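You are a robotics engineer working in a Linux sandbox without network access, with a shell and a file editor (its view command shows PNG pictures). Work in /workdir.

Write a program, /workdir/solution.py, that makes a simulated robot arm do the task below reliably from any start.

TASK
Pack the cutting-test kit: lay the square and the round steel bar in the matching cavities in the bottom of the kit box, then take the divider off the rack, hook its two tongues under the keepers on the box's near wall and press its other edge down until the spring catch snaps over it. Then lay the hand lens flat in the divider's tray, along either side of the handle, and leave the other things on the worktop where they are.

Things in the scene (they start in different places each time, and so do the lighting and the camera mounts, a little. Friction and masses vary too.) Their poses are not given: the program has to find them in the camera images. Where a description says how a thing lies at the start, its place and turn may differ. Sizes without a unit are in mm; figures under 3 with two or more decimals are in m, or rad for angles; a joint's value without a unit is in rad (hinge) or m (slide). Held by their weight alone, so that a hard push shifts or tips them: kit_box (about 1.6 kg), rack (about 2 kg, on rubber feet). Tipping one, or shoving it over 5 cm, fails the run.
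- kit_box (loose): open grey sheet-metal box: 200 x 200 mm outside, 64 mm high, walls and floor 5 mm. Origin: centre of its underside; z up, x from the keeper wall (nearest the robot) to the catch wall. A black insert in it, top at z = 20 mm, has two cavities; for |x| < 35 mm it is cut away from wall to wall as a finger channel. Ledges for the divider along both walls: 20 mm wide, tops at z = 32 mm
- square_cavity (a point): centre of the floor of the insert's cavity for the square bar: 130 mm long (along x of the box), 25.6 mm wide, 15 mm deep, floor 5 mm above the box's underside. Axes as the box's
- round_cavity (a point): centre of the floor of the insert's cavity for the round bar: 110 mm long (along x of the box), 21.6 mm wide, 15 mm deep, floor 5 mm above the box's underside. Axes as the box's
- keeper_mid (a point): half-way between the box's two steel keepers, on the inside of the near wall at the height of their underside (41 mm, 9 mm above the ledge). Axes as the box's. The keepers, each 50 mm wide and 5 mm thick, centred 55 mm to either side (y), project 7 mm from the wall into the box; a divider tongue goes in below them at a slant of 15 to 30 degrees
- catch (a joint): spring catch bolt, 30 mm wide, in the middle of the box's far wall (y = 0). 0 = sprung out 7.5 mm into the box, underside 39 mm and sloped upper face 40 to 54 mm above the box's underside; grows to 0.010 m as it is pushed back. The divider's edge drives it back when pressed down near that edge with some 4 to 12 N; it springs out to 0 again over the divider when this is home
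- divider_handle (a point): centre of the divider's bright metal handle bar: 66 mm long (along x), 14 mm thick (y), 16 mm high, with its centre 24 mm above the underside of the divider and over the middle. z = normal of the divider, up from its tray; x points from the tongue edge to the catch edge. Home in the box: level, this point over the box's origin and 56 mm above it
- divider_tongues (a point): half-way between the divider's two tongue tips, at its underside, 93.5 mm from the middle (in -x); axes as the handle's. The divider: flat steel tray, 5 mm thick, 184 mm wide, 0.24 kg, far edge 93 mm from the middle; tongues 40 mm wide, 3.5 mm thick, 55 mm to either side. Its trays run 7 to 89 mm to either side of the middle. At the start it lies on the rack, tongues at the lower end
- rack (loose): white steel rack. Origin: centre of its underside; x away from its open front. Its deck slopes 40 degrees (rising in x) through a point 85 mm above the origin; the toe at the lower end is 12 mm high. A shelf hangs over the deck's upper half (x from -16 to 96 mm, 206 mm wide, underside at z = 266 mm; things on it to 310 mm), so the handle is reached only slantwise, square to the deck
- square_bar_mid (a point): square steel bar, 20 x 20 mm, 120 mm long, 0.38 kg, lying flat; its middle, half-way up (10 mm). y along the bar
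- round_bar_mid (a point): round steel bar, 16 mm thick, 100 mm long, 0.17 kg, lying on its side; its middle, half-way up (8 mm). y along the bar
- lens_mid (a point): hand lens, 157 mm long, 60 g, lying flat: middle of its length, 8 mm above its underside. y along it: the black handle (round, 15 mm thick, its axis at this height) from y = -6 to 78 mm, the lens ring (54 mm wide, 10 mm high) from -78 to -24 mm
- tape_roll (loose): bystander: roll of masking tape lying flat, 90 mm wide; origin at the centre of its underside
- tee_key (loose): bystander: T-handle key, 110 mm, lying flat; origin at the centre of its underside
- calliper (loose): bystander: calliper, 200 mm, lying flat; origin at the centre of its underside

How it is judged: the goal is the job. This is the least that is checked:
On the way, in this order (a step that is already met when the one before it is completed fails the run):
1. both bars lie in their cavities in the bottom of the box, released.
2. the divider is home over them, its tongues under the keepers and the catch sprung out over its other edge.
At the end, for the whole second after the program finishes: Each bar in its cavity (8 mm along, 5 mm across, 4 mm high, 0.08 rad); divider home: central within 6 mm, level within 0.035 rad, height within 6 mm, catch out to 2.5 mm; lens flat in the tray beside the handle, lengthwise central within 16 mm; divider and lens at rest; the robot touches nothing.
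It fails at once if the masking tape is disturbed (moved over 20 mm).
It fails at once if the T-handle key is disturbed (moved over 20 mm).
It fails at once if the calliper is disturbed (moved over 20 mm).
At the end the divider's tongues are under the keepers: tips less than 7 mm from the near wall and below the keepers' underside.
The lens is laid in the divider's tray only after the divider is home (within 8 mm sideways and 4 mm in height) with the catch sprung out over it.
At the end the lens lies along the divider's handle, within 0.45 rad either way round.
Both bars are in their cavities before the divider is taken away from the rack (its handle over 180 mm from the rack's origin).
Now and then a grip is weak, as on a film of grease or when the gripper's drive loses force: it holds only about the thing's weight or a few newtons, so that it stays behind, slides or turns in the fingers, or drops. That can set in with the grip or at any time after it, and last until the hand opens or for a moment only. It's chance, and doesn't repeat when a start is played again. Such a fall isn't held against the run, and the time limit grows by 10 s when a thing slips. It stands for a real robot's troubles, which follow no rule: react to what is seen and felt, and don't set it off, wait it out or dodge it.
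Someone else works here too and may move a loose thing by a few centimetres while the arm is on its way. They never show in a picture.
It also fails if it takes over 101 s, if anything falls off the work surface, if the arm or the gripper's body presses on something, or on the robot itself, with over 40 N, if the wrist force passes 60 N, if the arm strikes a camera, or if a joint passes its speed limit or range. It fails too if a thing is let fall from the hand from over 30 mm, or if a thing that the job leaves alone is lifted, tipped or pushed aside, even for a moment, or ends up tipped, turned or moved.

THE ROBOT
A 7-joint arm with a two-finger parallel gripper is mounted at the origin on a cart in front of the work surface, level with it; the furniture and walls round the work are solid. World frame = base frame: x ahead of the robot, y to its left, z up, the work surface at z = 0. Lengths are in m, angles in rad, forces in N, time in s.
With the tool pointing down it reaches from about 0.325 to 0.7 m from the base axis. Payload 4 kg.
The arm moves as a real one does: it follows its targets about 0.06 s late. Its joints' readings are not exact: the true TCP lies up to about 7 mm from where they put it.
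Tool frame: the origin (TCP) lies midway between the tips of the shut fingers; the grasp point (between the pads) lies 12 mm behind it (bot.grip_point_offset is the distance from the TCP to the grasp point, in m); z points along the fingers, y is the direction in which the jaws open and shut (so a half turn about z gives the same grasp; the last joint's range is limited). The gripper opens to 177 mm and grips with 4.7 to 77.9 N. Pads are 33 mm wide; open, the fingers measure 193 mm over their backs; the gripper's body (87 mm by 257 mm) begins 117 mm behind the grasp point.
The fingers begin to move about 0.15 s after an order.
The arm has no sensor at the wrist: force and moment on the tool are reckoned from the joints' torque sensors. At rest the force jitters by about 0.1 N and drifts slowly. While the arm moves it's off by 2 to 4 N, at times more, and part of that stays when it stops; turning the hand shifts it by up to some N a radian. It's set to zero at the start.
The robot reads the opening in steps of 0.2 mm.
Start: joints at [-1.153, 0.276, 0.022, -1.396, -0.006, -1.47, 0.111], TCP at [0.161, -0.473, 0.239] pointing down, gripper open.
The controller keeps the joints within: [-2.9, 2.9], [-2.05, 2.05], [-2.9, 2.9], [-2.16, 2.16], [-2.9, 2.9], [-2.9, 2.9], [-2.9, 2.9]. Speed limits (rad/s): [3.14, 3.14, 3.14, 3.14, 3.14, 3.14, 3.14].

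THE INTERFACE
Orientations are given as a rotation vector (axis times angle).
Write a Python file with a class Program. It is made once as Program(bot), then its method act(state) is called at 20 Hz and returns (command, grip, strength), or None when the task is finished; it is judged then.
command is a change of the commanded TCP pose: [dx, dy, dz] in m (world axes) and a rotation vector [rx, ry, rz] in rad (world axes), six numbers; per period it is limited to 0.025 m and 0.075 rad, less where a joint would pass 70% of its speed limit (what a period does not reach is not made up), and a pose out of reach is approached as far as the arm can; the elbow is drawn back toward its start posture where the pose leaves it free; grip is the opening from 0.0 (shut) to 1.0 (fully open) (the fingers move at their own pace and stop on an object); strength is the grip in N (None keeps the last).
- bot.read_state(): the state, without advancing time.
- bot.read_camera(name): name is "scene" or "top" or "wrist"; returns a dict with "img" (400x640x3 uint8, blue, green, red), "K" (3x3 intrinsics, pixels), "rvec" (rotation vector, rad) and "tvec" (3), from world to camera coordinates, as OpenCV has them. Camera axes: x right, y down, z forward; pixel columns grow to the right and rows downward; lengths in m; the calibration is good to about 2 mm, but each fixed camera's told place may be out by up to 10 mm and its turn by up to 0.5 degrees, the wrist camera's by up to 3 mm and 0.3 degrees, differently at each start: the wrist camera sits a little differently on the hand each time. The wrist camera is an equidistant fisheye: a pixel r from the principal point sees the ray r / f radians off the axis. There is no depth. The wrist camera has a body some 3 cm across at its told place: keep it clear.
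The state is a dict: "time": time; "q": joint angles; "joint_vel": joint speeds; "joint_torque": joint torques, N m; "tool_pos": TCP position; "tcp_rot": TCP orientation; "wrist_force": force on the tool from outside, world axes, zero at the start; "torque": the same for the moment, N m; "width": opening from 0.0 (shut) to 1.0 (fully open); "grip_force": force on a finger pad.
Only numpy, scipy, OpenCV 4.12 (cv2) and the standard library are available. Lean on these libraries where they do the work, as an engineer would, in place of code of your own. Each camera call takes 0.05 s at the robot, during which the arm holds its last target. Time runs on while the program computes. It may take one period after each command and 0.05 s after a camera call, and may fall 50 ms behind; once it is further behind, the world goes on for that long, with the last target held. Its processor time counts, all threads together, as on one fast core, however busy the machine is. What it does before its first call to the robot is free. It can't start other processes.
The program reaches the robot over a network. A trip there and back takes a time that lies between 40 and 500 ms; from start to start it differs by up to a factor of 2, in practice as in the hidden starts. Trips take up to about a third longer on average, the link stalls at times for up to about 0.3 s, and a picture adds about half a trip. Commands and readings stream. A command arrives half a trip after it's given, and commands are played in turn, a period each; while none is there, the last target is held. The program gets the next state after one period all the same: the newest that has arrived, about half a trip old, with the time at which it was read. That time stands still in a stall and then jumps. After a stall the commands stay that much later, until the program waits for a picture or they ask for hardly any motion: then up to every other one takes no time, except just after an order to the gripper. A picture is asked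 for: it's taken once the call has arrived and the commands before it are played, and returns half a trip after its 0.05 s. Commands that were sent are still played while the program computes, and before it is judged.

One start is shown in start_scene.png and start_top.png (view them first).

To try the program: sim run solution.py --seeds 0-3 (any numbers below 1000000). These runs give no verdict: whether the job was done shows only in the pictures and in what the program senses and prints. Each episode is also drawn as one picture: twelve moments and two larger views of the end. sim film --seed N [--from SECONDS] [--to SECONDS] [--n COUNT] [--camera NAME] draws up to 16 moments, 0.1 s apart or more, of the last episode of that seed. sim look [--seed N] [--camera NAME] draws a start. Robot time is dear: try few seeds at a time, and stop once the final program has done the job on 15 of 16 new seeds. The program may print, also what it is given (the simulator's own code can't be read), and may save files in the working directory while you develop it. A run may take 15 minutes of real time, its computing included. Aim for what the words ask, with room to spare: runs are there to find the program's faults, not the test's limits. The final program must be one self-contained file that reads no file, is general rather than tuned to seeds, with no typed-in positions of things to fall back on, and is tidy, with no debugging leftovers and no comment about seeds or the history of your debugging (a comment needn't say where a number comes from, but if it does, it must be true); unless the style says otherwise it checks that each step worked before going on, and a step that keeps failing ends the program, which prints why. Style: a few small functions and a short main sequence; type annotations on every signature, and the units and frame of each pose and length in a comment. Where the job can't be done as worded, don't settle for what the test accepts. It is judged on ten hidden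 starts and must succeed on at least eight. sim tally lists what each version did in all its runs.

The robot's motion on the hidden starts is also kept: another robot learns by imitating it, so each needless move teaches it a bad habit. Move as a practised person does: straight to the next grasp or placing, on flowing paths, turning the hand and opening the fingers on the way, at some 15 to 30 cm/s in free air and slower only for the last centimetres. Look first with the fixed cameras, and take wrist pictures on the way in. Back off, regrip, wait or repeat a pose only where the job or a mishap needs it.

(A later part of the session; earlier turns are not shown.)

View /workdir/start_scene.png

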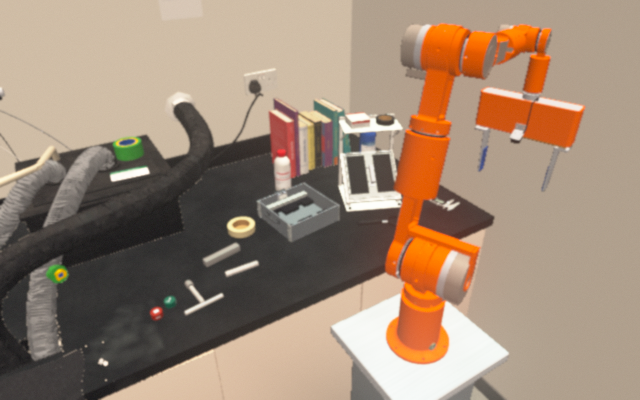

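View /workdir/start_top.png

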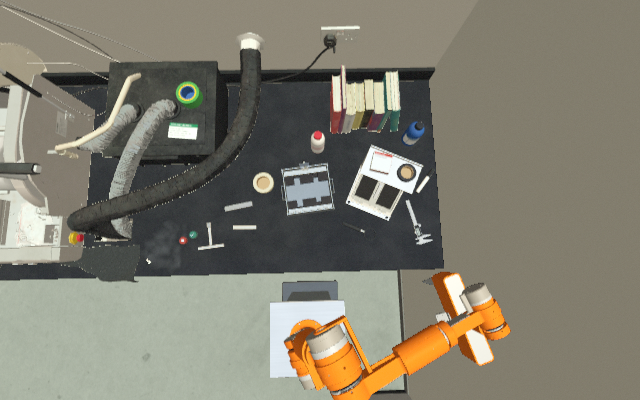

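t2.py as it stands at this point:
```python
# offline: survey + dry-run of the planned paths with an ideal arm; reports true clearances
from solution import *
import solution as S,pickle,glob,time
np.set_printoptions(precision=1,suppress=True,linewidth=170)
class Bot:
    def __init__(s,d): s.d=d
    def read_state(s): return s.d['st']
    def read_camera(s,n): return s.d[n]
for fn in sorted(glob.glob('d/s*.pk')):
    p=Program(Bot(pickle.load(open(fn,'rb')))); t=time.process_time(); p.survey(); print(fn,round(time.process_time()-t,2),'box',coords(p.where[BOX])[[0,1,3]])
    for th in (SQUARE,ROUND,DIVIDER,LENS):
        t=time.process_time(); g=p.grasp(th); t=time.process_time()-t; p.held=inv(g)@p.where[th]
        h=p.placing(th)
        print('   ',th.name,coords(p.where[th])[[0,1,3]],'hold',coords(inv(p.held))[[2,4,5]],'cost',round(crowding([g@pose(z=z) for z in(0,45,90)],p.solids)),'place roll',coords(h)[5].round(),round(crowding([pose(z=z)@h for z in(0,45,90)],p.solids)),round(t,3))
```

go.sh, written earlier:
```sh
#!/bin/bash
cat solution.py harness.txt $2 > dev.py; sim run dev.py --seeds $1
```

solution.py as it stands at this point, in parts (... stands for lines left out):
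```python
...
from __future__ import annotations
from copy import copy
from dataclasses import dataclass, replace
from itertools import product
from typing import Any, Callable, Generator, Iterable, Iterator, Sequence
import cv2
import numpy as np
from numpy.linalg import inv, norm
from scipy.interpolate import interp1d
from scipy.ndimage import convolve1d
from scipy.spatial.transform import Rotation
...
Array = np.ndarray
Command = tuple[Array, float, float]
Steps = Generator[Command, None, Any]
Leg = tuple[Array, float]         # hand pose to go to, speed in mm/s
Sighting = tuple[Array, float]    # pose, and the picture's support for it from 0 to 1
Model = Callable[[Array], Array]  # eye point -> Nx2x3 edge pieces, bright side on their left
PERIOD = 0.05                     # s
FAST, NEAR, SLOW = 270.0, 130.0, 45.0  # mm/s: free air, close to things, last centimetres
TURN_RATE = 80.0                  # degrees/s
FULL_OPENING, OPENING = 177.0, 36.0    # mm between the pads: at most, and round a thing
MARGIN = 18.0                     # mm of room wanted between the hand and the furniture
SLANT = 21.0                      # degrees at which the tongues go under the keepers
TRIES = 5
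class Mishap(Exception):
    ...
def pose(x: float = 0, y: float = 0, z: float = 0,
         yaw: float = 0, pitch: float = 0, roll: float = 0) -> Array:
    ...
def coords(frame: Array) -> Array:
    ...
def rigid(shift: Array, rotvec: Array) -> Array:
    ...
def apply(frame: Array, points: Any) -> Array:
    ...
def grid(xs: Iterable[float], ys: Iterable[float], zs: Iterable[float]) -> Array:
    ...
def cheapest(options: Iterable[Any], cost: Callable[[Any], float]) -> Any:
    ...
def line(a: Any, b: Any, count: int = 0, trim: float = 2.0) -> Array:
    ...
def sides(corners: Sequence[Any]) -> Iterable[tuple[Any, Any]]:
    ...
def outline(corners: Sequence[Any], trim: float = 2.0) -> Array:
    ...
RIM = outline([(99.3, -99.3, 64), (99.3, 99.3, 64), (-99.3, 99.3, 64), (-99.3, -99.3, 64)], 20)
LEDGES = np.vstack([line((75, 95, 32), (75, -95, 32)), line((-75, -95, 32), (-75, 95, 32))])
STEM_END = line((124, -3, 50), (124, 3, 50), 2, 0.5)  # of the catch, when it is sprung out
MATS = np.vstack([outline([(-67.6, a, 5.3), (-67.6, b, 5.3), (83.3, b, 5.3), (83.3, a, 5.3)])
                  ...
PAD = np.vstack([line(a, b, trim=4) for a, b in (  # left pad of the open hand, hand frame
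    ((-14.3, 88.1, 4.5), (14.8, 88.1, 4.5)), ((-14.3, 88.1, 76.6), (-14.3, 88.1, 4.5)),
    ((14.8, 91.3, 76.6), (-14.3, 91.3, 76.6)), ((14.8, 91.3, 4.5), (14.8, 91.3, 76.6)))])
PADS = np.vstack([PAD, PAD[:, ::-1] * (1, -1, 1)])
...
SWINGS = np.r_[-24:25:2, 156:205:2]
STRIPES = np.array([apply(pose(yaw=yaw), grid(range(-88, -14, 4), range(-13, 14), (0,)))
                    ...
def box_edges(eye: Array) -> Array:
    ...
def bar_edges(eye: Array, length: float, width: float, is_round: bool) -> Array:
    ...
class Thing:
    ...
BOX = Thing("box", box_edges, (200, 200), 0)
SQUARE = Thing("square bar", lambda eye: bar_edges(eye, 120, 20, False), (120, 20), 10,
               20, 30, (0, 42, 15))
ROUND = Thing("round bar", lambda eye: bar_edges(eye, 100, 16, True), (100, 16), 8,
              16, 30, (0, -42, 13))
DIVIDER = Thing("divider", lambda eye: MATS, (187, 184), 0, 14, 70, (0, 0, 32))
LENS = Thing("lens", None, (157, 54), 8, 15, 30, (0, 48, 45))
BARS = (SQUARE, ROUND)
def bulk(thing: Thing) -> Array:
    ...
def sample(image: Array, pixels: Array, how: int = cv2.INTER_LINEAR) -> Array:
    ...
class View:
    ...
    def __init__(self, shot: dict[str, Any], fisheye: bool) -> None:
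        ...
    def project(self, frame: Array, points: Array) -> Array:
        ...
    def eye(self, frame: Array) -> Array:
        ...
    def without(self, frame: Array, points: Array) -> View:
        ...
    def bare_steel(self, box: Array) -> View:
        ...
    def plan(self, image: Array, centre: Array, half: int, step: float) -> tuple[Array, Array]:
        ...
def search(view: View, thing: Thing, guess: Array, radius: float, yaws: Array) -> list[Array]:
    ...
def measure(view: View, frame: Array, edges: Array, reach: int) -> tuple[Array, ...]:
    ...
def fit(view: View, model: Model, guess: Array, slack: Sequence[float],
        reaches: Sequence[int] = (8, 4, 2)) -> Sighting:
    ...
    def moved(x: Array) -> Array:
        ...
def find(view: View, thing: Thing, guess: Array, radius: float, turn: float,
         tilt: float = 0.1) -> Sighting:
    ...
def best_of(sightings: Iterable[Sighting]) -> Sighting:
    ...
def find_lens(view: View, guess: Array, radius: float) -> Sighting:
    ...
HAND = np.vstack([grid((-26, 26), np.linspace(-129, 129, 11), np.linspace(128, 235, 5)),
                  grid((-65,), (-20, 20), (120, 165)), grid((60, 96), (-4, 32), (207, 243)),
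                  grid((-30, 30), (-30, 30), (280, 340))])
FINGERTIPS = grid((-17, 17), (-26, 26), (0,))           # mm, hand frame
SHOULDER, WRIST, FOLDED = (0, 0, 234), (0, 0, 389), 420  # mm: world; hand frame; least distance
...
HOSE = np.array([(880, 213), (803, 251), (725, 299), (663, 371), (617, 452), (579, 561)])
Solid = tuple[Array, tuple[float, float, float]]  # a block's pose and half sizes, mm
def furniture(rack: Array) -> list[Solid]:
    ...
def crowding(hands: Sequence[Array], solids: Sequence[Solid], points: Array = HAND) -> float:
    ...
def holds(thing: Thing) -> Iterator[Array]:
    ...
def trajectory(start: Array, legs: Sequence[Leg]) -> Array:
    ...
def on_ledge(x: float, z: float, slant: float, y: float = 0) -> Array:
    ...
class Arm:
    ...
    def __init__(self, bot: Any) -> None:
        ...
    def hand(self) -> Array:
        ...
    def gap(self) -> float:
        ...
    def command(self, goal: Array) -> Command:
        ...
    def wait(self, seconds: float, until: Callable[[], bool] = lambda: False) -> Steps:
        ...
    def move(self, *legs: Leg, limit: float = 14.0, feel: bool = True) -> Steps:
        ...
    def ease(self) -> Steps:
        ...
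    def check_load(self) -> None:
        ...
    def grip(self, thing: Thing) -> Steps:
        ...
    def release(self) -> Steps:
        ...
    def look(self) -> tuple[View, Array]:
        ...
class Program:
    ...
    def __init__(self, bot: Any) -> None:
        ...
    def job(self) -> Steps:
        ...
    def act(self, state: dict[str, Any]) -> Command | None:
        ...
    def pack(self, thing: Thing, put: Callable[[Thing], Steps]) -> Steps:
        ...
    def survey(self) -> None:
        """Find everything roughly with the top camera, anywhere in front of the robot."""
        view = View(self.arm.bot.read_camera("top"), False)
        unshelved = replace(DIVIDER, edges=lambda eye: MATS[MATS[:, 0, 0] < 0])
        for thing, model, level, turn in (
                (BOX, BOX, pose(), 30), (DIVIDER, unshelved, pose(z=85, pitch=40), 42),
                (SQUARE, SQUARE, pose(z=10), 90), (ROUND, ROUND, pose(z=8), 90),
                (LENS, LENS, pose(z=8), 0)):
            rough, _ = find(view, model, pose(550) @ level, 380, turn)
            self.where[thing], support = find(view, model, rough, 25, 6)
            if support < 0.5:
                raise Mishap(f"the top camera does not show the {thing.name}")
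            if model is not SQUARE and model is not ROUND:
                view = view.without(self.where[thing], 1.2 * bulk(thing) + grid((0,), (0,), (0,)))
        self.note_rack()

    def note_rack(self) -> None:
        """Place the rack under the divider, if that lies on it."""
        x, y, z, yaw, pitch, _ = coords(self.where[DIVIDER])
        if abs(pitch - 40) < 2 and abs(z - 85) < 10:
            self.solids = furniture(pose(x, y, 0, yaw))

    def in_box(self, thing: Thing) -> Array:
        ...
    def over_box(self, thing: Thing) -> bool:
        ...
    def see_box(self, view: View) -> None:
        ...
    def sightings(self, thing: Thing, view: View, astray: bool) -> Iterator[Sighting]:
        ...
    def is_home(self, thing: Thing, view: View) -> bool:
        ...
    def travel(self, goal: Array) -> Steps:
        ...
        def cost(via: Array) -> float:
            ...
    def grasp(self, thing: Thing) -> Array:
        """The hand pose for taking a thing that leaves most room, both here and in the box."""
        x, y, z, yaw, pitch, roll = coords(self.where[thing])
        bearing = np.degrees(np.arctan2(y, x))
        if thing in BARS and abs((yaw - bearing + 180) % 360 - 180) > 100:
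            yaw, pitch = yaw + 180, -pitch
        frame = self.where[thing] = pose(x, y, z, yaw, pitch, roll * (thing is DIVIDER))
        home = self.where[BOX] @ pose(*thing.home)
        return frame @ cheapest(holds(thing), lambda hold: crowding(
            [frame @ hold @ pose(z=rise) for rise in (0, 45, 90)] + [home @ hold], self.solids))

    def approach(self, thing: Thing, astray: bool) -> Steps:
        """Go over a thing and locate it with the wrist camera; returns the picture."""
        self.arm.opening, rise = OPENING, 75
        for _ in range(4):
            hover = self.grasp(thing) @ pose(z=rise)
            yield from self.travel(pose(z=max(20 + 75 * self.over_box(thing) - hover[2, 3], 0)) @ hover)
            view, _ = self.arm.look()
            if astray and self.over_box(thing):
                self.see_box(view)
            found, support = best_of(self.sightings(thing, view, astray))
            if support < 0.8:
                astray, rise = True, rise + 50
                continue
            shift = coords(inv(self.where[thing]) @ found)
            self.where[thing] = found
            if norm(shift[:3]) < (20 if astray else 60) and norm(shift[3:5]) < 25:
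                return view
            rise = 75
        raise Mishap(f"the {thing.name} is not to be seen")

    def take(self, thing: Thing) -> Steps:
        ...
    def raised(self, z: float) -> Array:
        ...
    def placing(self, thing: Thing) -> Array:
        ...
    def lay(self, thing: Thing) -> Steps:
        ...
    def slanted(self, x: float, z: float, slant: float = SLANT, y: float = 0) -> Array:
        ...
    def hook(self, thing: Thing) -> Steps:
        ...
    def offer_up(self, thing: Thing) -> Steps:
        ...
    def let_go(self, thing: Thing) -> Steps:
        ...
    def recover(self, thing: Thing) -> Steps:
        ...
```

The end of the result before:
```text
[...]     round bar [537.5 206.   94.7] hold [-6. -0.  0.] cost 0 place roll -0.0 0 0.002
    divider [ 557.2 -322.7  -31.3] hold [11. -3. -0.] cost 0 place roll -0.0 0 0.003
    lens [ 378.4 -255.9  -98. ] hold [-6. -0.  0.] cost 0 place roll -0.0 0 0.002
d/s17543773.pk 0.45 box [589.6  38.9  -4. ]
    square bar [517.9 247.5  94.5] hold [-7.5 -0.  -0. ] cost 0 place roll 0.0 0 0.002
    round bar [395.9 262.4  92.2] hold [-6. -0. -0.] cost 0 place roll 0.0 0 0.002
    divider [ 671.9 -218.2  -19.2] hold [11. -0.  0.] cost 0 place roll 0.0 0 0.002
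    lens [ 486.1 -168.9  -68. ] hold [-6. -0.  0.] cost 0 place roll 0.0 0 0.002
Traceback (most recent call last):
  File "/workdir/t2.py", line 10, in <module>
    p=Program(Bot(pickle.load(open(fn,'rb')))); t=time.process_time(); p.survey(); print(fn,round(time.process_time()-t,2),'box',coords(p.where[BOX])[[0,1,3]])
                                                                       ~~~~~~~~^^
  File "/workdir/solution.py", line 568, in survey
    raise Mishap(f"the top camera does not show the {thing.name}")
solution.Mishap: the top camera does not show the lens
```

```bash
cd /workdir; cat > ed.py <<'E'
s=open('solution.py').read()
def rep(a,b):
    global s
    assert s.count(a)==1,(a,s.count(a)); s=s.replace(a,b)
def between(a,b,new):
    global s
    i=s.index(a); j=s.index(b,i) if b else len(s); s=s[:i]+new+s[j:]
def save(): open('solution.py','w').write(s)
E
python3 - <<'E'
exec(open('ed.py').read())
between("        unshelved = replace","    def note_rack",'''
        def spot(thing: Thing, lying: Array, turn: float) -> Array:
            rough, _ = find(view, thing, pose(550) @ lying, 380, turn)
            found, support = find(view, thing, rough, 25, 6)
            if support < 0.5:
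                raise Mishap(f"the top camera does not show the {thing.name}")
            return found

        unshelved = replace(DIVIDER, edges=lambda eye: MATS[MATS[:, 0, 0] < 0])
        self.where[DIVIDER] = spot(unshelved, pose(z=85, pitch=40), 42)
        self.where[BOX] = spot(BOX, pose(), 30)
        self.note_rack()
        for frame, half in (*self.solids, (self.where[BOX], (100, 100, 1))):
            view = view.without(frame, half * grid(*3 * [(-1, 1)]))
        for thing in (*BARS, LENS):
            self.where[thing] = spot(thing, pose(z=thing.height), 90)

''')
between("        bearing = np.degrees","    def approach",'''        frames = [pose(x, y, z, yaw, pitch, roll * (thing is DIVIDER))]
        if thing is not DIVIDER:  # the last joint can turn some 140 degrees off the arm's bearing
            bearing = np.degrees(np.arctan2(y, x))
            turns = [((yaw + flip - bearing + 180) % 360 - 180, flip) for flip in (0, 180)]
            if thing in BARS:
                turns.sort(key=lambda turn: abs(turn[0]))
            frames = [frames[0] @ pose(yaw=flip) for turn, flip in turns if abs(turn) < 140]
        home = self.where[BOX] @ pose(*thing.home)

        def cost(option: tuple[Array, Array]) -> float:
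            hold, frame = option
            upright = pose(*coords(hold)[:5]) if thing in BARS else hold
            return crowding([*(frame @ hold @ pose(z=rise) for rise in (0, 45, 90)), home @ upright],
                            self.solids)

        hold, self.where[thing] = cheapest(product(holds(thing), frames), cost)
        return self.where[thing] @ hold

''')
save()
E
OMP_NUM_THREADS=1 python3 t2.py | grep -vE "hold \[.{0,5} +-?0\. +-?0\. ?\] cost 0 place roll -?0.0 0"
```

```text
d/s17208340.pk 0.55 box [612.5   8.6   7.6]
    round bar [491.  206.7  83.9] hold [-6. -0. -0.] cost 0 place roll -15.0 0 0.004
d/s17209002.pk 0.55 box [644.  -30.8  -8.9]
    round bar [407.1 265.1 100. ] hold [-6. -0.  0.] cost 0 place roll -5.0 0 0.004
d/s17510524.pk 0.52 box [588.2 -33.7   1.5]
    round bar [569.1 281.5  83.3] hold [-1.8 15.   0. ] cost 0 place roll -0.0 0 0.011
d/s17510765.pk 0.48 box [580.3  20.9  -7.1]
    square bar [597.4 247.   94. ] hold [-3.3 15.  -0. ] cost 0 place roll -0.0 0 0.013
d/s17512519.pk 0.48 box [622.   20.5  -4. ]
d/s17512908.pk 0.47 box [648.9  21.7  -7.7]
    round bar [545.4 309.   86.3] hold [-1.8 15.  -0. ] cost 0 place roll -0.0 0 0.008
d/s17524543.pk 0.46 box [573.9  40.7  -4.5]
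    round bar [550.1 245.6 103.5] hold [-3.8  8.  -0. ] cost 0 place roll -0.0 0 0.007
d/s17524980.pk 0.46 box [579.6  -7.1  -1.9]
    square bar [569.  277.5  95.9] hold [-1.3 22.  -0. ] cost 0 place roll -0.0 0 0.02
    round bar [357.8 299.1 100.6] hold [-6. -0. -0.] cost 0 place roll -5.0 0 0.003
    divider [ 607.4 -264.   -16.1] hold [11. -3.  0.] cost 0 place roll -0.0 0 0.004
d/s17530403.pk 0.48 box [649.3 -27.7   4.5]
    square bar [586.8 215.9 107.2] hold [-3.3 15.   0. ] cost 0 place roll 0.0 0 0.013
    round bar [462.4 253.2  89.2] hold [-3.8  8.   0. ] cost 0 place roll -15.0 6 0.008
    divider [ 656.2 -274.7   -4. ] hold [11. -6.  0.] cost 0 place roll 0.0 11 0.006
d/s17531015.pk 0.46 box [623.6  40.2   4.8]
d/s17538247.pk 0.47 box [665.5  40.4  -6.3]
    round bar [544.  254.9 109.8] hold [-1.8 15.   0. ] cost 0 place roll -0.0 0 0.011
d/s17538285.pk 0.46 box [596.  -22.3  -8.1]
    divider [ 557.2 -322.7  -31.3] hold [11. -3. -0.] cost 0 place roll -0.0 0 0.003
d/s17543773.pk 0.48 box [589.6  38.9  -4. ]
d/s17544572.pk 0.45 box [570.3  75.6  -5.8]
    square bar [583.4 333.7  95.5] hold [  4.1  29.  -10. ] cost 6 place roll -10.0 0 0.087
```

```bash
cd /workdir; python3 - <<'E'
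exec(open('ed.py').read())
between("        if thing is not DIVIDER:  # the last","        home = self.where[BOX] @ pose(*thing.home)\n\n",'''        if thing in BARS:  # either way round, as far as the last joint can turn
            off = abs((yaw - np.degrees(np.arctan2(y, x)) + 180) % 360 - 180)
            turns = sorted(((off, 0), (180 - off, 180)))
            frames = [frames[0] @ pose(yaw=flip) for turn, flip in turns if turn < 140]
''')
save()
E
./go.sh 2-4,13
```

```text
seed 2: ran (39.82 s, 1.18 s of it while the program computed)
  peaks (forces smoothed over 0.04 s; joint_speed as a share of its limit): {'wrist_N': 6.03, 'joint_speed': 0.69}; upsets: ['square_bar was moved 19 mm at 3.4 s']
  printed:
        4.3 square bar [606.2 238.7  10.2  94.7  -0.   -0. ] moved [ 8.8 -8.3  0.3  0.7 -0.  -0. ] 1.0
        8.2 box        [575.   23.4  -0.8  -6.5   0.1  -0.2] moved [-5.3  2.5 -1.5  0.5  0.  -0.2] 1.0
       10.3 square bar [579.3  65.4  21.5  -6.7   0.1  -0.2] moved [-0.4  0.3  6.8 -0.1 -0.   0. ] 0.94
       10.3 box        [574.5  23.4  -1.1  -6.6   0.1  -0.3] moved [-0.5  0.  -0.3 -0.1  0.  -0.1] 0.97
    At 10.3 s the square bar does not lie in its place.
       11.7 box        [575.   23.6  -1.4  -6.5  -0.   -0.2] moved [ 0.5  0.2 -0.3  0.1 -0.1  0. ] 1.0
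       11.7 square bar [579.6  65.   14.6  -6.4   3.9   0. ] moved [ 0.2 -0.5 -6.9  0.3  3.8  0. ] 1.0
       13.3 round bar  [401.9 217.6   7.   62.1  -0.   -0. ] moved [-7.6 -0.2 -1.   0.2 -0.  -0. ] 1.0
       17.0 box        [575.1  22.8  -1.1  -6.4  -0.   -0.2] moved [ 0.1 -0.8  0.3  0.1  0.   0.1] 1.0
       19.1 round bar  [573.7 -18.6  24.5  -6.4  -0.   -0.2] moved [ 3.3  0.3 11.8 -0.   0.   0. ] 1.0
       19.1 box        [574.6  22.9  -1.1  -6.5   0.   -0.1] moved [-0.5  0.  -0.  -0.1  0.1  0.1] 0.99
    At 19.1 s the round bar does not lie in its place.
       20.4 box        [575.1  23.   -1.   -6.4   0.   -0. ] moved [ 0.5  0.1  0.1  0.1 -0.   0.1] 1.0
       20.4 round bar  [575.1 -18.7  28.4  -5.3  12.9   0. ] moved [ 1.3 -0.1  3.9  1.1 12.9  0. ] 0.94
       20.4 round bar  [576.9 -18.4  37.7  -5.3  17.4  -0. ] moved [  1.8 -41.3  15.7   1.2  17.4   0. ] 0.97
    At 22.6 s the round bar is not in the fingers.
       24.2 box        [575.2  23.   -0.1  -6.5   0.1  -0. ] moved [ 0.1  0.   0.9 -0.1  0.1 -0. ] 1.0
       24.2 round bar  [568.6 -17.3  40.9  -4.7  30.8  -0. ] moved [-8.3  1.1  3.2  0.6 13.4 -0. ] 0.97
    At 26.5 s the round bar is not in the fingers.
       28.1 box        [574.8  24.4   0.2  -6.4   0.3  -0.1] moved [-0.4  1.5  0.3  0.1  0.2 -0. ] 1.0
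       28.1 round bar  [563.6 -13.3  32.5   4.4  41.9  -0. ] moved [-5.1  4.  -8.4  9.1 11.1 -0. ] 0.94
       28.1 round bar  [584.9 144.9   3.8  -6.6  -0.   -0. ] moved [ 16.3 162.2  -4.4  -1.9  -0.   -0. ] 0.75
       28.1 round bar  [567.  -11.4  43.  -10.2 -19.   -0.1] moved [ -7.6 -35.9  19.8  -3.8 -19.4   0. ] 1.0
       29.4 box        [575.3  22.9  -1.5  -6.4   0.2  -0.1] moved [ 0.5 -1.6 -1.7  0.  -0.2 -0. ] 1.0
       29.4 round bar  [595.1 -21.   42.   -6.9 -16.3   0. ] moved [28.1 -9.6 -1.   3.3  2.7  0. ] 0.92
       29.4 round bar  [565.6 -15.9  -0.6  -6.5   0.   -0. ] moved [-1.5 -4.5 -7.1  3.7  0.  -0. ] 0.78
       29.4 round bar  [581.1 -19.5  37.3  -6.1  14.3  -0.1] moved [  5.8 -42.4  15.9   0.3  14.2   0. ] 1.0
       30.6 box        [575.3  22.7  -0.3  -6.5   0.1  -0.1] moved [-0.  -0.1  1.2 -0.1 -0.   0. ] 1.0
       30.6 round bar  [571.4 -17.7  39.5  -5.8  24.4  -0. ] moved [-9.6  1.8  2.1  0.3 10.1 -0. ] 0.84
       30.6 round bar  [571.5 -17.7  33.6  -6.3  22.   -0.1] moved [ -3.7 -40.5  11.    0.2  21.9  -0. ] 0.81
       30.6 round bar  [571.3 -17.6  42.6  -5.5  26.8  -0.1] moved [ -3.8 -40.4  -0.    1.   26.7  -0. ] 0.88
       30.6 round bar  [581.4 -18.2  59.7  -6.5  -3.8  -0.1] moved [  6.3 -41.   -8.   -0.   -3.9  -0. ] 0.75
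       30.6 round bar  [577.4 -18.1  47.2  -7.7 -34.3  -0.1] moved [  2.2 -40.9  24.6  -1.2 -14.4   0. ] 0.94
       30.6 round bar  [577.7 -18.1  50.3  -7.8 -35.7  -0.1] moved [  2.6 -40.9   7.7  -1.3 -15.8   0. ] 0.94
       30.6 round bar  [652.6 -28.1  92.3  80.4  -9.9  -0.1] moved [ 77.5 -50.9  24.6  87.    9.9  -0. ] 0.82
       30.6 round bar  [571.3 -17.9  46.3  -4.5  27.9  -0.1] moved [ -3.9 -40.7  23.7   2.    7.8  -0. ] 0.91
       30.6 round bar  [571.3 -17.5  51.1  -4.5  30.2  -0.1] moved [ -3.9 -40.3   8.4   2.   10.   -0. ] 1.0
    At 33.0 s the round bar is not in the fingers.
       34.6 box        [574.9  24.4   0.1  -6.4   0.3  -0.1] moved [-0.4  1.7  0.5  0.1  0.2 -0. ] 0.99
       34.6 round bar  [562.7 -12.2  38.7   4.4  42.6  -0. ] moved [ -8.6   5.2 -12.4   8.9  12.4  -0. ] 0.88
       34.6 round bar  [583.6 144.4   4.4  -6.5  -0.   -0. ] moved [ 12.3 161.9  -3.8  -2.1  -0.   -0. ] 0.75
       34.6 round bar  [566.9 -10.6  48.2 -10.7 -21.5  -0.1] moved [ -7.9 -35.1  25.1  -4.3 -21.9   0. ] 1.0
       36.0 box        [575.3  22.9  -1.8  -6.4   0.2  -0. ] moved [ 0.4 -1.5 -1.9  0.  -0.1  0. ] 1.0
       36.0 round bar  [598.8 -21.4  44.3  -6.9 -18.3   0. ] moved [ 31.9 -10.8  -3.9   3.8   3.3   0. ] 0.92
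       36.0 round bar  [569.3 -18.3   5.3  -9.6   0.   -0. ] moved [ 2.4 -7.7 -0.9  1.1  0.  -0. ] 0.69
       36.0 round bar  [582.5 -19.7  38.5  -6.2  14.3  -0. ] moved [  7.3 -42.6  17.3   0.2  14.1   0. ] 1.0
       37.1 box        [575.3  22.8  -0.4  -6.5   0.2  -0.1] moved [-0.  -0.1  1.4 -0.1 -0.  -0. ] 1.0
       37.1 round bar  [571.3 -17.9  39.6  -5.5  24.7  -0. ] moved [-11.2   1.8   1.    0.7  10.4  -0. ] 0.94
       37.1 round bar  [571.1 -18.8  33.2  -4.4  22.5  -0.1] moved [ -4.1 -41.6  10.6   2.1  22.3  -0. ] 0.91
       37.1 round bar  [571.2 -18.3  41.2  -4.4  25.3  -0.1] moved [ -3.9 -41.2  -1.4   2.   25.1  -0. ] 0.91
       37.1 round bar  [568.8 -16.9  57.8  -6.5  -1.2  -0.1] moved [ -6.3 -39.8  -9.8  -0.   -1.4  -0. ] 0.75
       37.1 round bar  [577.1 -18.4  45.3  -8.1 -34.   -0.1] moved [  1.9 -41.2  22.7  -1.6 -14.2   0. ] 1.0
       38.3 box        [575.2  22.9  -1.6  -6.4   0.1  -0. ] moved [-0.1  0.1 -1.2  0.1 -0.1  0. ] 1.0
       38.3 round bar  [598.  -21.3  42.7  -7.5 -30.5   0. ] moved [20.9 -3.  -2.6  0.6  3.6  0. ] 0.92
       38.3 round bar  [568.8 -16.    4.4  -6.7   0.   -0. ] moved [-8.3  2.4 -2.   1.4  0.  -0. ] 0.78
       38.3 round bar  [591.2 -20.6  40.6  -6.5   1.5  -0. ] moved [ 16.  -43.6  19.2  -0.    1.4   0. ] 0.81
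       38.3 round bar  [583.6 -19.7  40.4  -6.1  14.9  -0. ] moved [  8.4 -42.7  -1.    0.4  14.8   0. ] 1.0
    At 38.3 s the round bar is not to be seen.
    Stopped: the round bar is not packed after 5 tries.
    /workdir/d/r191234_29.pk
seed 3: stopped at 39.85 s: the force at the wrist passed 60 N (39.85 s, 0.27 s of it while the program computed)
  peaks (forces smoothed over 0.04 s; joint_speed as a share of its limit): {'wrist_N': 61.11, 'joint_speed': 0.4}; upsets: ['square_bar was moved 25 mm at 2.7 s']
  printed:
        4.0 square bar [461.8 274.3   9.  114.3  -0.   -0. ] moved [-11.6  34.8  -0.9  -0.1  -0.   -0. ] 1.0
        8.1 box        [591.7 -18.9  -1.4   1.9   0.   -0. ] moved [ 3.5 14.8 -1.7  0.4  0.   0. ] 1.0
       10.1 square bar [587.5  21.7   7.9   1.8   0.   -0.1] moved [-2.8 -1.4 -6.3 -0.1 -0.  -0. ] 0.98
       10.1 box        [591.2 -19.   -1.5   1.8   0.1  -0. ] moved [-0.5 -0.1 -0.1 -0.   0.1  0. ] 0.98
       12.1 round bar  [570.7 294.8  10.8  83.8  -0.    0. ] moved [ 1.6 13.2  2.8  0.5  0.   0. ] 1.0
       15.8 box        [591.8 -20.   -0.4   1.9   0.2   0.1] moved [ 0.7 -1.   1.1  0.   0.1  0.1] 1.0
       17.7 round bar  [597.4 -63.    8.2   1.9   0.2   0.1] moved [ 4.2 -1.  -5.1  0.1  0.   0. ] 1.0
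       17.7 box        [591.4 -20.3  -0.5   1.8   0.3   0.2] moved [-0.5 -0.3 -0.1 -0.   0.1  0.1] 1.0
       19.6 divider    [ 594.8 -306.4   85.5  -24.5   40.    -0. ] moved [ 4.3 11.5  0.5  0.1  0.   0. ] 1.0
       22.9 divider    [596.6 -79.3 124.7   1.9  21.5   0.2] moved [-1.1 -0.  -0.1  0.   0.2  0. ] 1.0
       22.9 box        [592.3 -19.4  -1.    1.9   0.3   0.2] moved [ 0.9  0.9 -0.5  0.1  0.   0. ] 1.0
       27.3 divider    [592.9 -19.5  30.6   1.8   0.3   0.2] moved [ 0.3  0.1  0.1 -0.   0.7 -0. ] 1.0
       27.3 box        [591.6 -19.   -1.6   1.9   0.3   0.2] moved [-0.7  0.3 -0.6 -0.   0.  -0. ] 1.0
       29.1 lens       [ 434.2 -201.4    8.  -102.7   -0.     0. ] moved [ 11.1  12.8   0.  -24.7   0.    0. ] 1.0
    At 30.3 s the fingers are held up above the lens.
    At 30.5 s the hand met something on its way.
       31.7 lens       [ 428.3 -201.3    8.   -78.7   -0.     0. ] moved [-6.   0.1  0.  24.   0.   0. ] 1.0
       35.4 box        [591.6 -18.1  -1.6   1.8   0.3   0.2] moved [ 0.   0.9  0.  -0.  -0.   0. ] 1.0
       37.1 lens       [589.9  29.7  44.3   1.8   0.3   0.2] moved [0. 0. 0. 0. 0. 0.] 0.0
       37.1 box        [591.3 -18.5  -1.4   1.8   0.3   0.2] moved [-0.3 -0.4  0.2  0.   0.   0. ] 1.0
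    At 37.1 s the lens does not lie in its place.
       38.1 box        [591.9 -18.1  -1.6   1.9   0.3   0.2] moved [ 0.6  0.3 -0.2  0.   0.  -0. ] 1.0
       38.1 lens       [590.   29.7  44.3   4.   -0.    0. ] moved [ 0.1  0.   0.   2.2 -0.3  0. ] 0.34
       38.1 lens       [583.6  27.8   6.4   2.6  -0.    0. ] moved [-6.2 -1.9  0.   0.8  0.   0. ] 1.0
       39.0 box        [591.7 -18.3  -1.5   1.9   0.3   0.2] moved [-0.2 -0.1  0.1 -0.  -0.  -0. ] 1.0
       39.0 lens       [584.   28.    6.4   2.   -0.    0. ] moved [ 0.4  0.2  0.  -0.6  0.   0. ] 1.0
seed 4: ran (38.85 s, 0.37 s of it while the program computed)
  peaks (forces smoothed over 0.04 s; joint_speed as a share of its limit): {'wrist_N': 23.51, 'joint_speed': 0.71}
  printed:
        4.0 square bar [430.6 255.9   7.3  75.5  -0.   -0. ] moved [ 5.1 -0.2 -2.7  0.9 -0.  -0. ] 1.0
        7.7 box        [660.   24.   -1.5  -6.7  -0.1  -0. ] moved [11.1  2.3 -1.9  0.9 -0.   0.1] 1.0
        9.7 square bar [665.1  64.9   8.8  -6.5  -0.1  -0. ] moved [ 0.1 -0.8 -5.4  0.2 -0.  -0. ] 0.98
        9.7 box        [659.5  23.6  -1.7  -6.7  -0.1   0. ] moved [-0.6 -0.4 -0.1  0.  -0.   0.1] 0.99
       11.8 round bar  [550.7 310.4  10.4  87.8  -0.    0. ] moved [5.3 1.4 2.4 1.4 0.  0. ] 1.0
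       15.6 box        [660.3  23.   -0.4  -6.7   0.    0.1] moved [ 0.8 -0.6  1.3  0.   0.2  0.1] 1.0
       17.5 round bar  [654.  -17.9  23.9  -6.8   0.    0.1] moved [-1.3  0.8 10.6 -0.1 -0.   0. ] 0.96
       17.5 box        [659.7  22.8  -0.5  -6.7   0.1   0.2] moved [-0.5 -0.1 -0.2  0.   0.1  0.1] 1.0
    At 17.5 s the round bar does not lie in its place.
       19.0 box        [660.2  23.3  -0.9  -6.7   0.    0.3] moved [ 0.5  0.5 -0.3 -0.  -0.1  0.1] 1.0
       19.0 round bar  [657.6 -18.2  21.4  -6.3  12.    0. ] moved [ 3.5 -0.3 -2.5  0.6 11.9  0. ] 0.97
       21.7 box        [660.2  23.4  -1.   -6.7   0.    0.3] moved [-0.   0.1 -0.1 -0.  -0.   0. ] 1.0
       23.7 round bar  [658.8 -17.8  27.6  -6.1   0.2   0.2] moved [ 2.7  0.8  8.7  0.1  0.  -0. ] 1.0
       23.7 box        [659.7  23.2  -1.1  -6.7   0.    0.4] moved [-0.5 -0.2 -0.1 -0.  -0.   0. ] 1.0
    At 23.7 s the round bar does not lie in its place.
       24.9 box        [660.1  23.5  -0.9  -6.7  -0.    0.4] moved [ 0.5  0.3  0.2  0.1 -0.   0. ] 1.0
       24.9 round bar  [657.1 -18.   22.7  -4.9  13.1   0. ] moved [-1.7 -0.2 -4.9  1.2 12.9  0. ] 0.88
       24.9 round bar  [659.2 -19.5  17.8  -5.9  -0.    0. ] moved [ 0.4 -1.7 10.7  0.1 -0.   0. ] 0.75
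       24.9 round bar  [659.8 -17.2  36.9  -5.1  19.9   0.4] moved [ -0.4 -40.5  14.9   1.6  19.9   0. ] 0.97
    At 27.2 s the round bar is not in the fingers.
       28.7 box        [660.3  23.5  -0.2  -6.7   0.2   0.3] moved [ 0.1  0.   0.7 -0.   0.2 -0. ] 1.0
       28.7 round bar  [654.  -17.4  26.1  -3.9  25.8   0. ] moved [ -5.8  -0.2 -10.9   1.2   5.9   0. ] 0.91
       28.7 round bar  [657.6 -17.2  32.7  -7.2 -22.3   0.3] moved [ -2.6 -40.6   9.9  -0.5 -22.5   0. ] 1.0
       30.0 box        [659.8  23.   -2.   -6.8   0.1   0.4] moved [-0.5 -0.5 -1.8 -0.1 -0.1  0. ] 1.0
       30.0 round bar  [684.9 -20.5  38.2  -7.4 -20.    0. ] moved [27.3 -3.3  5.6 -0.2  2.3  0. ] 0.92
       30.0 round bar  [730.8 -33.6  10.6 -96.7  -0.   -0. ] moved [ 73.2 -16.4   4.7 -89.5  -0.   -0. ] 0.81
       30.0 round bar  [679.4 -19.8  39.   -6.4  -1.4   0.4] moved [ 19.7 -42.7  18.1   0.4  -1.5   0. ] 0.96
       30.9 box        [660.2  23.5  -1.2  -6.7   0.    0.4] moved [ 0.4  0.5  0.8  0.  -0.   0. ] 0.99
       30.9 round bar  [664.5 -17.1  37.4  -5.2  14.8   0. ] moved [-15.    2.8  -1.6   1.2  16.1   0. ] 0.97
    At 33.2 s the round bar is not in the fingers.
       34.8 box        [660.2  23.6  -0.3  -6.7   0.1   0.4] moved [ 0.   0.   0.9  0.1  0.1 -0. ] 1.0
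       34.8 round bar  [655.5 -16.8  32.   -4.1  23.1   0. ] moved [-9.   0.3 -5.5  1.1  8.4  0. ] 1.0
    At 37.0 s the round bar is not in the fingers.
    Stopped: the round bar is not packed after 5 tries.
    /workdir/d/r191135_32.pk
seed 13: ran (29.44 s, 5.74 s of it while the program computed)
  peaks (forces smoothed over 0.04 s; joint_speed as a share of its limit): {'wrist_N': 2.13, 'joint_speed': 0.22}; upsets: ['square_bar was moved 32 mm at 3.0 s']
  printed:
        4.2 square bar [486.9 216.3   8.5  94.8  -0.    0. ] moved [-30.9 -32.3  -1.5   0.3  -0.    0. ] 0.51
        5.1 square bar [487.3 216.7   7.9  95.   -0.    0. ] moved [-30.5 -32.   -2.    0.5  -0.    0. ] 0.55
        6.3 square bar [487.6 217.8   8.   95.   -0.    0. ] moved [-30.3 -30.9  -2.    0.5  -0.    0. ] 0.62
        6.3 square bar [487.6 217.9   8.7  95.   -0.    0. ] moved [-30.2 -30.8  -2.1   0.5  -0.    0. ] 0.62
        7.4 square bar [487.8 218.3   7.8  94.6  -0.    0. ] moved [-30.1 -30.3  -2.1   0.1  -0.    0. ] 0.7
        7.4 square bar [487.8 218.4   8.7  94.6  -0.    0. ] moved [-30.1 -30.3  -2.1   0.1  -0.    0. ] 0.7
    At 7.4 s the square bar is not to be seen.
        9.0 square bar [487.4 215.7   8.8  94.9  -0.    0. ] moved [-30.5 -32.9  -1.1   0.4  -0.    0. ] 0.43
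       10.2 square bar [487.6 216.5   8.1  94.9  -0.    0. ] moved [-30.3 -32.1  -1.8   0.4  -0.    0. ] 0.55
       11.3 square bar [487.8 217.6   8.5  94.8  -0.    0. ] moved [-30.1 -31.   -1.4   0.3  -0.    0. ] 0.62
       11.3 square bar [487.8 217.7   9.2  94.8  -0.    0. ] moved [-30.1 -31.   -1.6   0.3  -0.    0. ] 0.62
       12.5 square bar [488.1 218.    8.3  94.8  -0.    0. ] moved [-29.8 -30.7  -1.7   0.2  -0.    0. ] 0.7
       12.5 square bar [488.1 218.    9.   94.8  -0.    0. ] moved [-29.8 -30.6  -1.8   0.3  -0.    0. ] 0.7
    At 12.5 s the square bar is not to be seen.
       14.1 square bar [487.3 215.7   8.2  94.9  -0.    0. ] moved [-30.5 -33.   -1.7   0.4  -0.    0. ] 0.51
       15.2 square bar [487.6 216.3   8.2  94.9  -0.    0. ] moved [-30.3 -32.3  -1.8   0.4  -0.    0. ] 0.55
       16.4 square bar [487.9 217.3   8.   95.   -0.    0. ] moved [-30.  -31.4  -1.9   0.5  -0.    0. ] 0.62
       16.4 square bar [487.9 217.4   8.8  94.9  -0.    0. ] moved [-30.  -31.3  -2.1   0.4  -0.    0. ] 0.62
       17.6 square bar [488.2 218.    7.7  95.2  -0.    0. ] moved [-29.7 -30.7  -2.2   0.6  -0.    0. ] 0.7
       17.6 square bar [488.2 218.1   8.6  95.1  -0.    0. ] moved [-29.7 -30.6  -2.3   0.6  -0.    0. ] 0.7
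    At 17.6 s the square bar is not to be seen.
       19.1 square bar [487.4 215.6   8.2  94.9  -0.    0. ] moved [-30.4 -33.   -1.8   0.4  -0.    0. ] 0.51
       20.3 square bar [487.6 216.4   8.3  94.9  -0.    0. ] moved [-30.2 -32.2  -1.6   0.3  -0.    0. ] 0.55
       21.5 square bar [488.1 217.2   8.1  95.3  -0.    0. ] moved [-29.8 -31.4  -1.9   0.8  -0.    0. ] 0.62
       21.5 square bar [488.1 217.3   8.8  95.3  -0.    0. ] moved [-29.8 -31.3  -2.    0.8  -0.    0. ] 0.62
       22.6 square bar [488.  218.    8.1  94.7  -0.    0. ] moved [-29.8 -30.7  -1.9   0.2  -0.    0. ] 0.7
       22.6 square bar [488.1 218.1   8.9  94.7  -0.    0. ] moved [-29.8 -30.6  -1.9   0.2  -0.    0. ] 0.7
    At 22.6 s the square bar is not to be seen.
       24.3 square bar [487.3 215.6   8.1  94.7  -0.    0. ] moved [-30.6 -33.   -1.9   0.2  -0.    0. ] 0.51
       25.5 square bar [487.6 216.4   8.1  94.9  -0.    0. ] moved [-30.2 -32.3  -1.8   0.4  -0.    0. ] 0.55
       26.6 square bar [487.8 217.3   8.2  94.8  -0.    0. ] moved [-30.1 -31.3  -1.7   0.3  -0.    0. ] 0.62
       26.6 square bar [487.8 217.4   8.9  94.8  -0.    0. ] moved [-30.  -31.2  -1.9   0.2  -0.    0. ] 0.62
       27.8 square bar [488.1 217.9   8.   94.7  -0.    0. ] moved [-29.8 -30.7  -2.    0.2  -0.    0. ] 0.7
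       27.8 square bar [488.1 218.    8.8  94.7  -0.    0. ] moved [-29.8 -30.6  -2.    0.2  -0.    0. ] 0.7
    At 27.8 s the square bar is not to be seen.
    Stopped: the square bar is not packed after 5 tries.
    /workdir/d/r191079_34.pk
seed 2 drawn, picture: /workdir/pics/film_25_2.png
seed 3 drawn, picture: /workdir/pics/film_25_3.png
seed 4 drawn, picture: /workdir/pics/film_25_4.png
seed 13 drawn, picture: /workdir/pics/film_25_13.png
4 run
```

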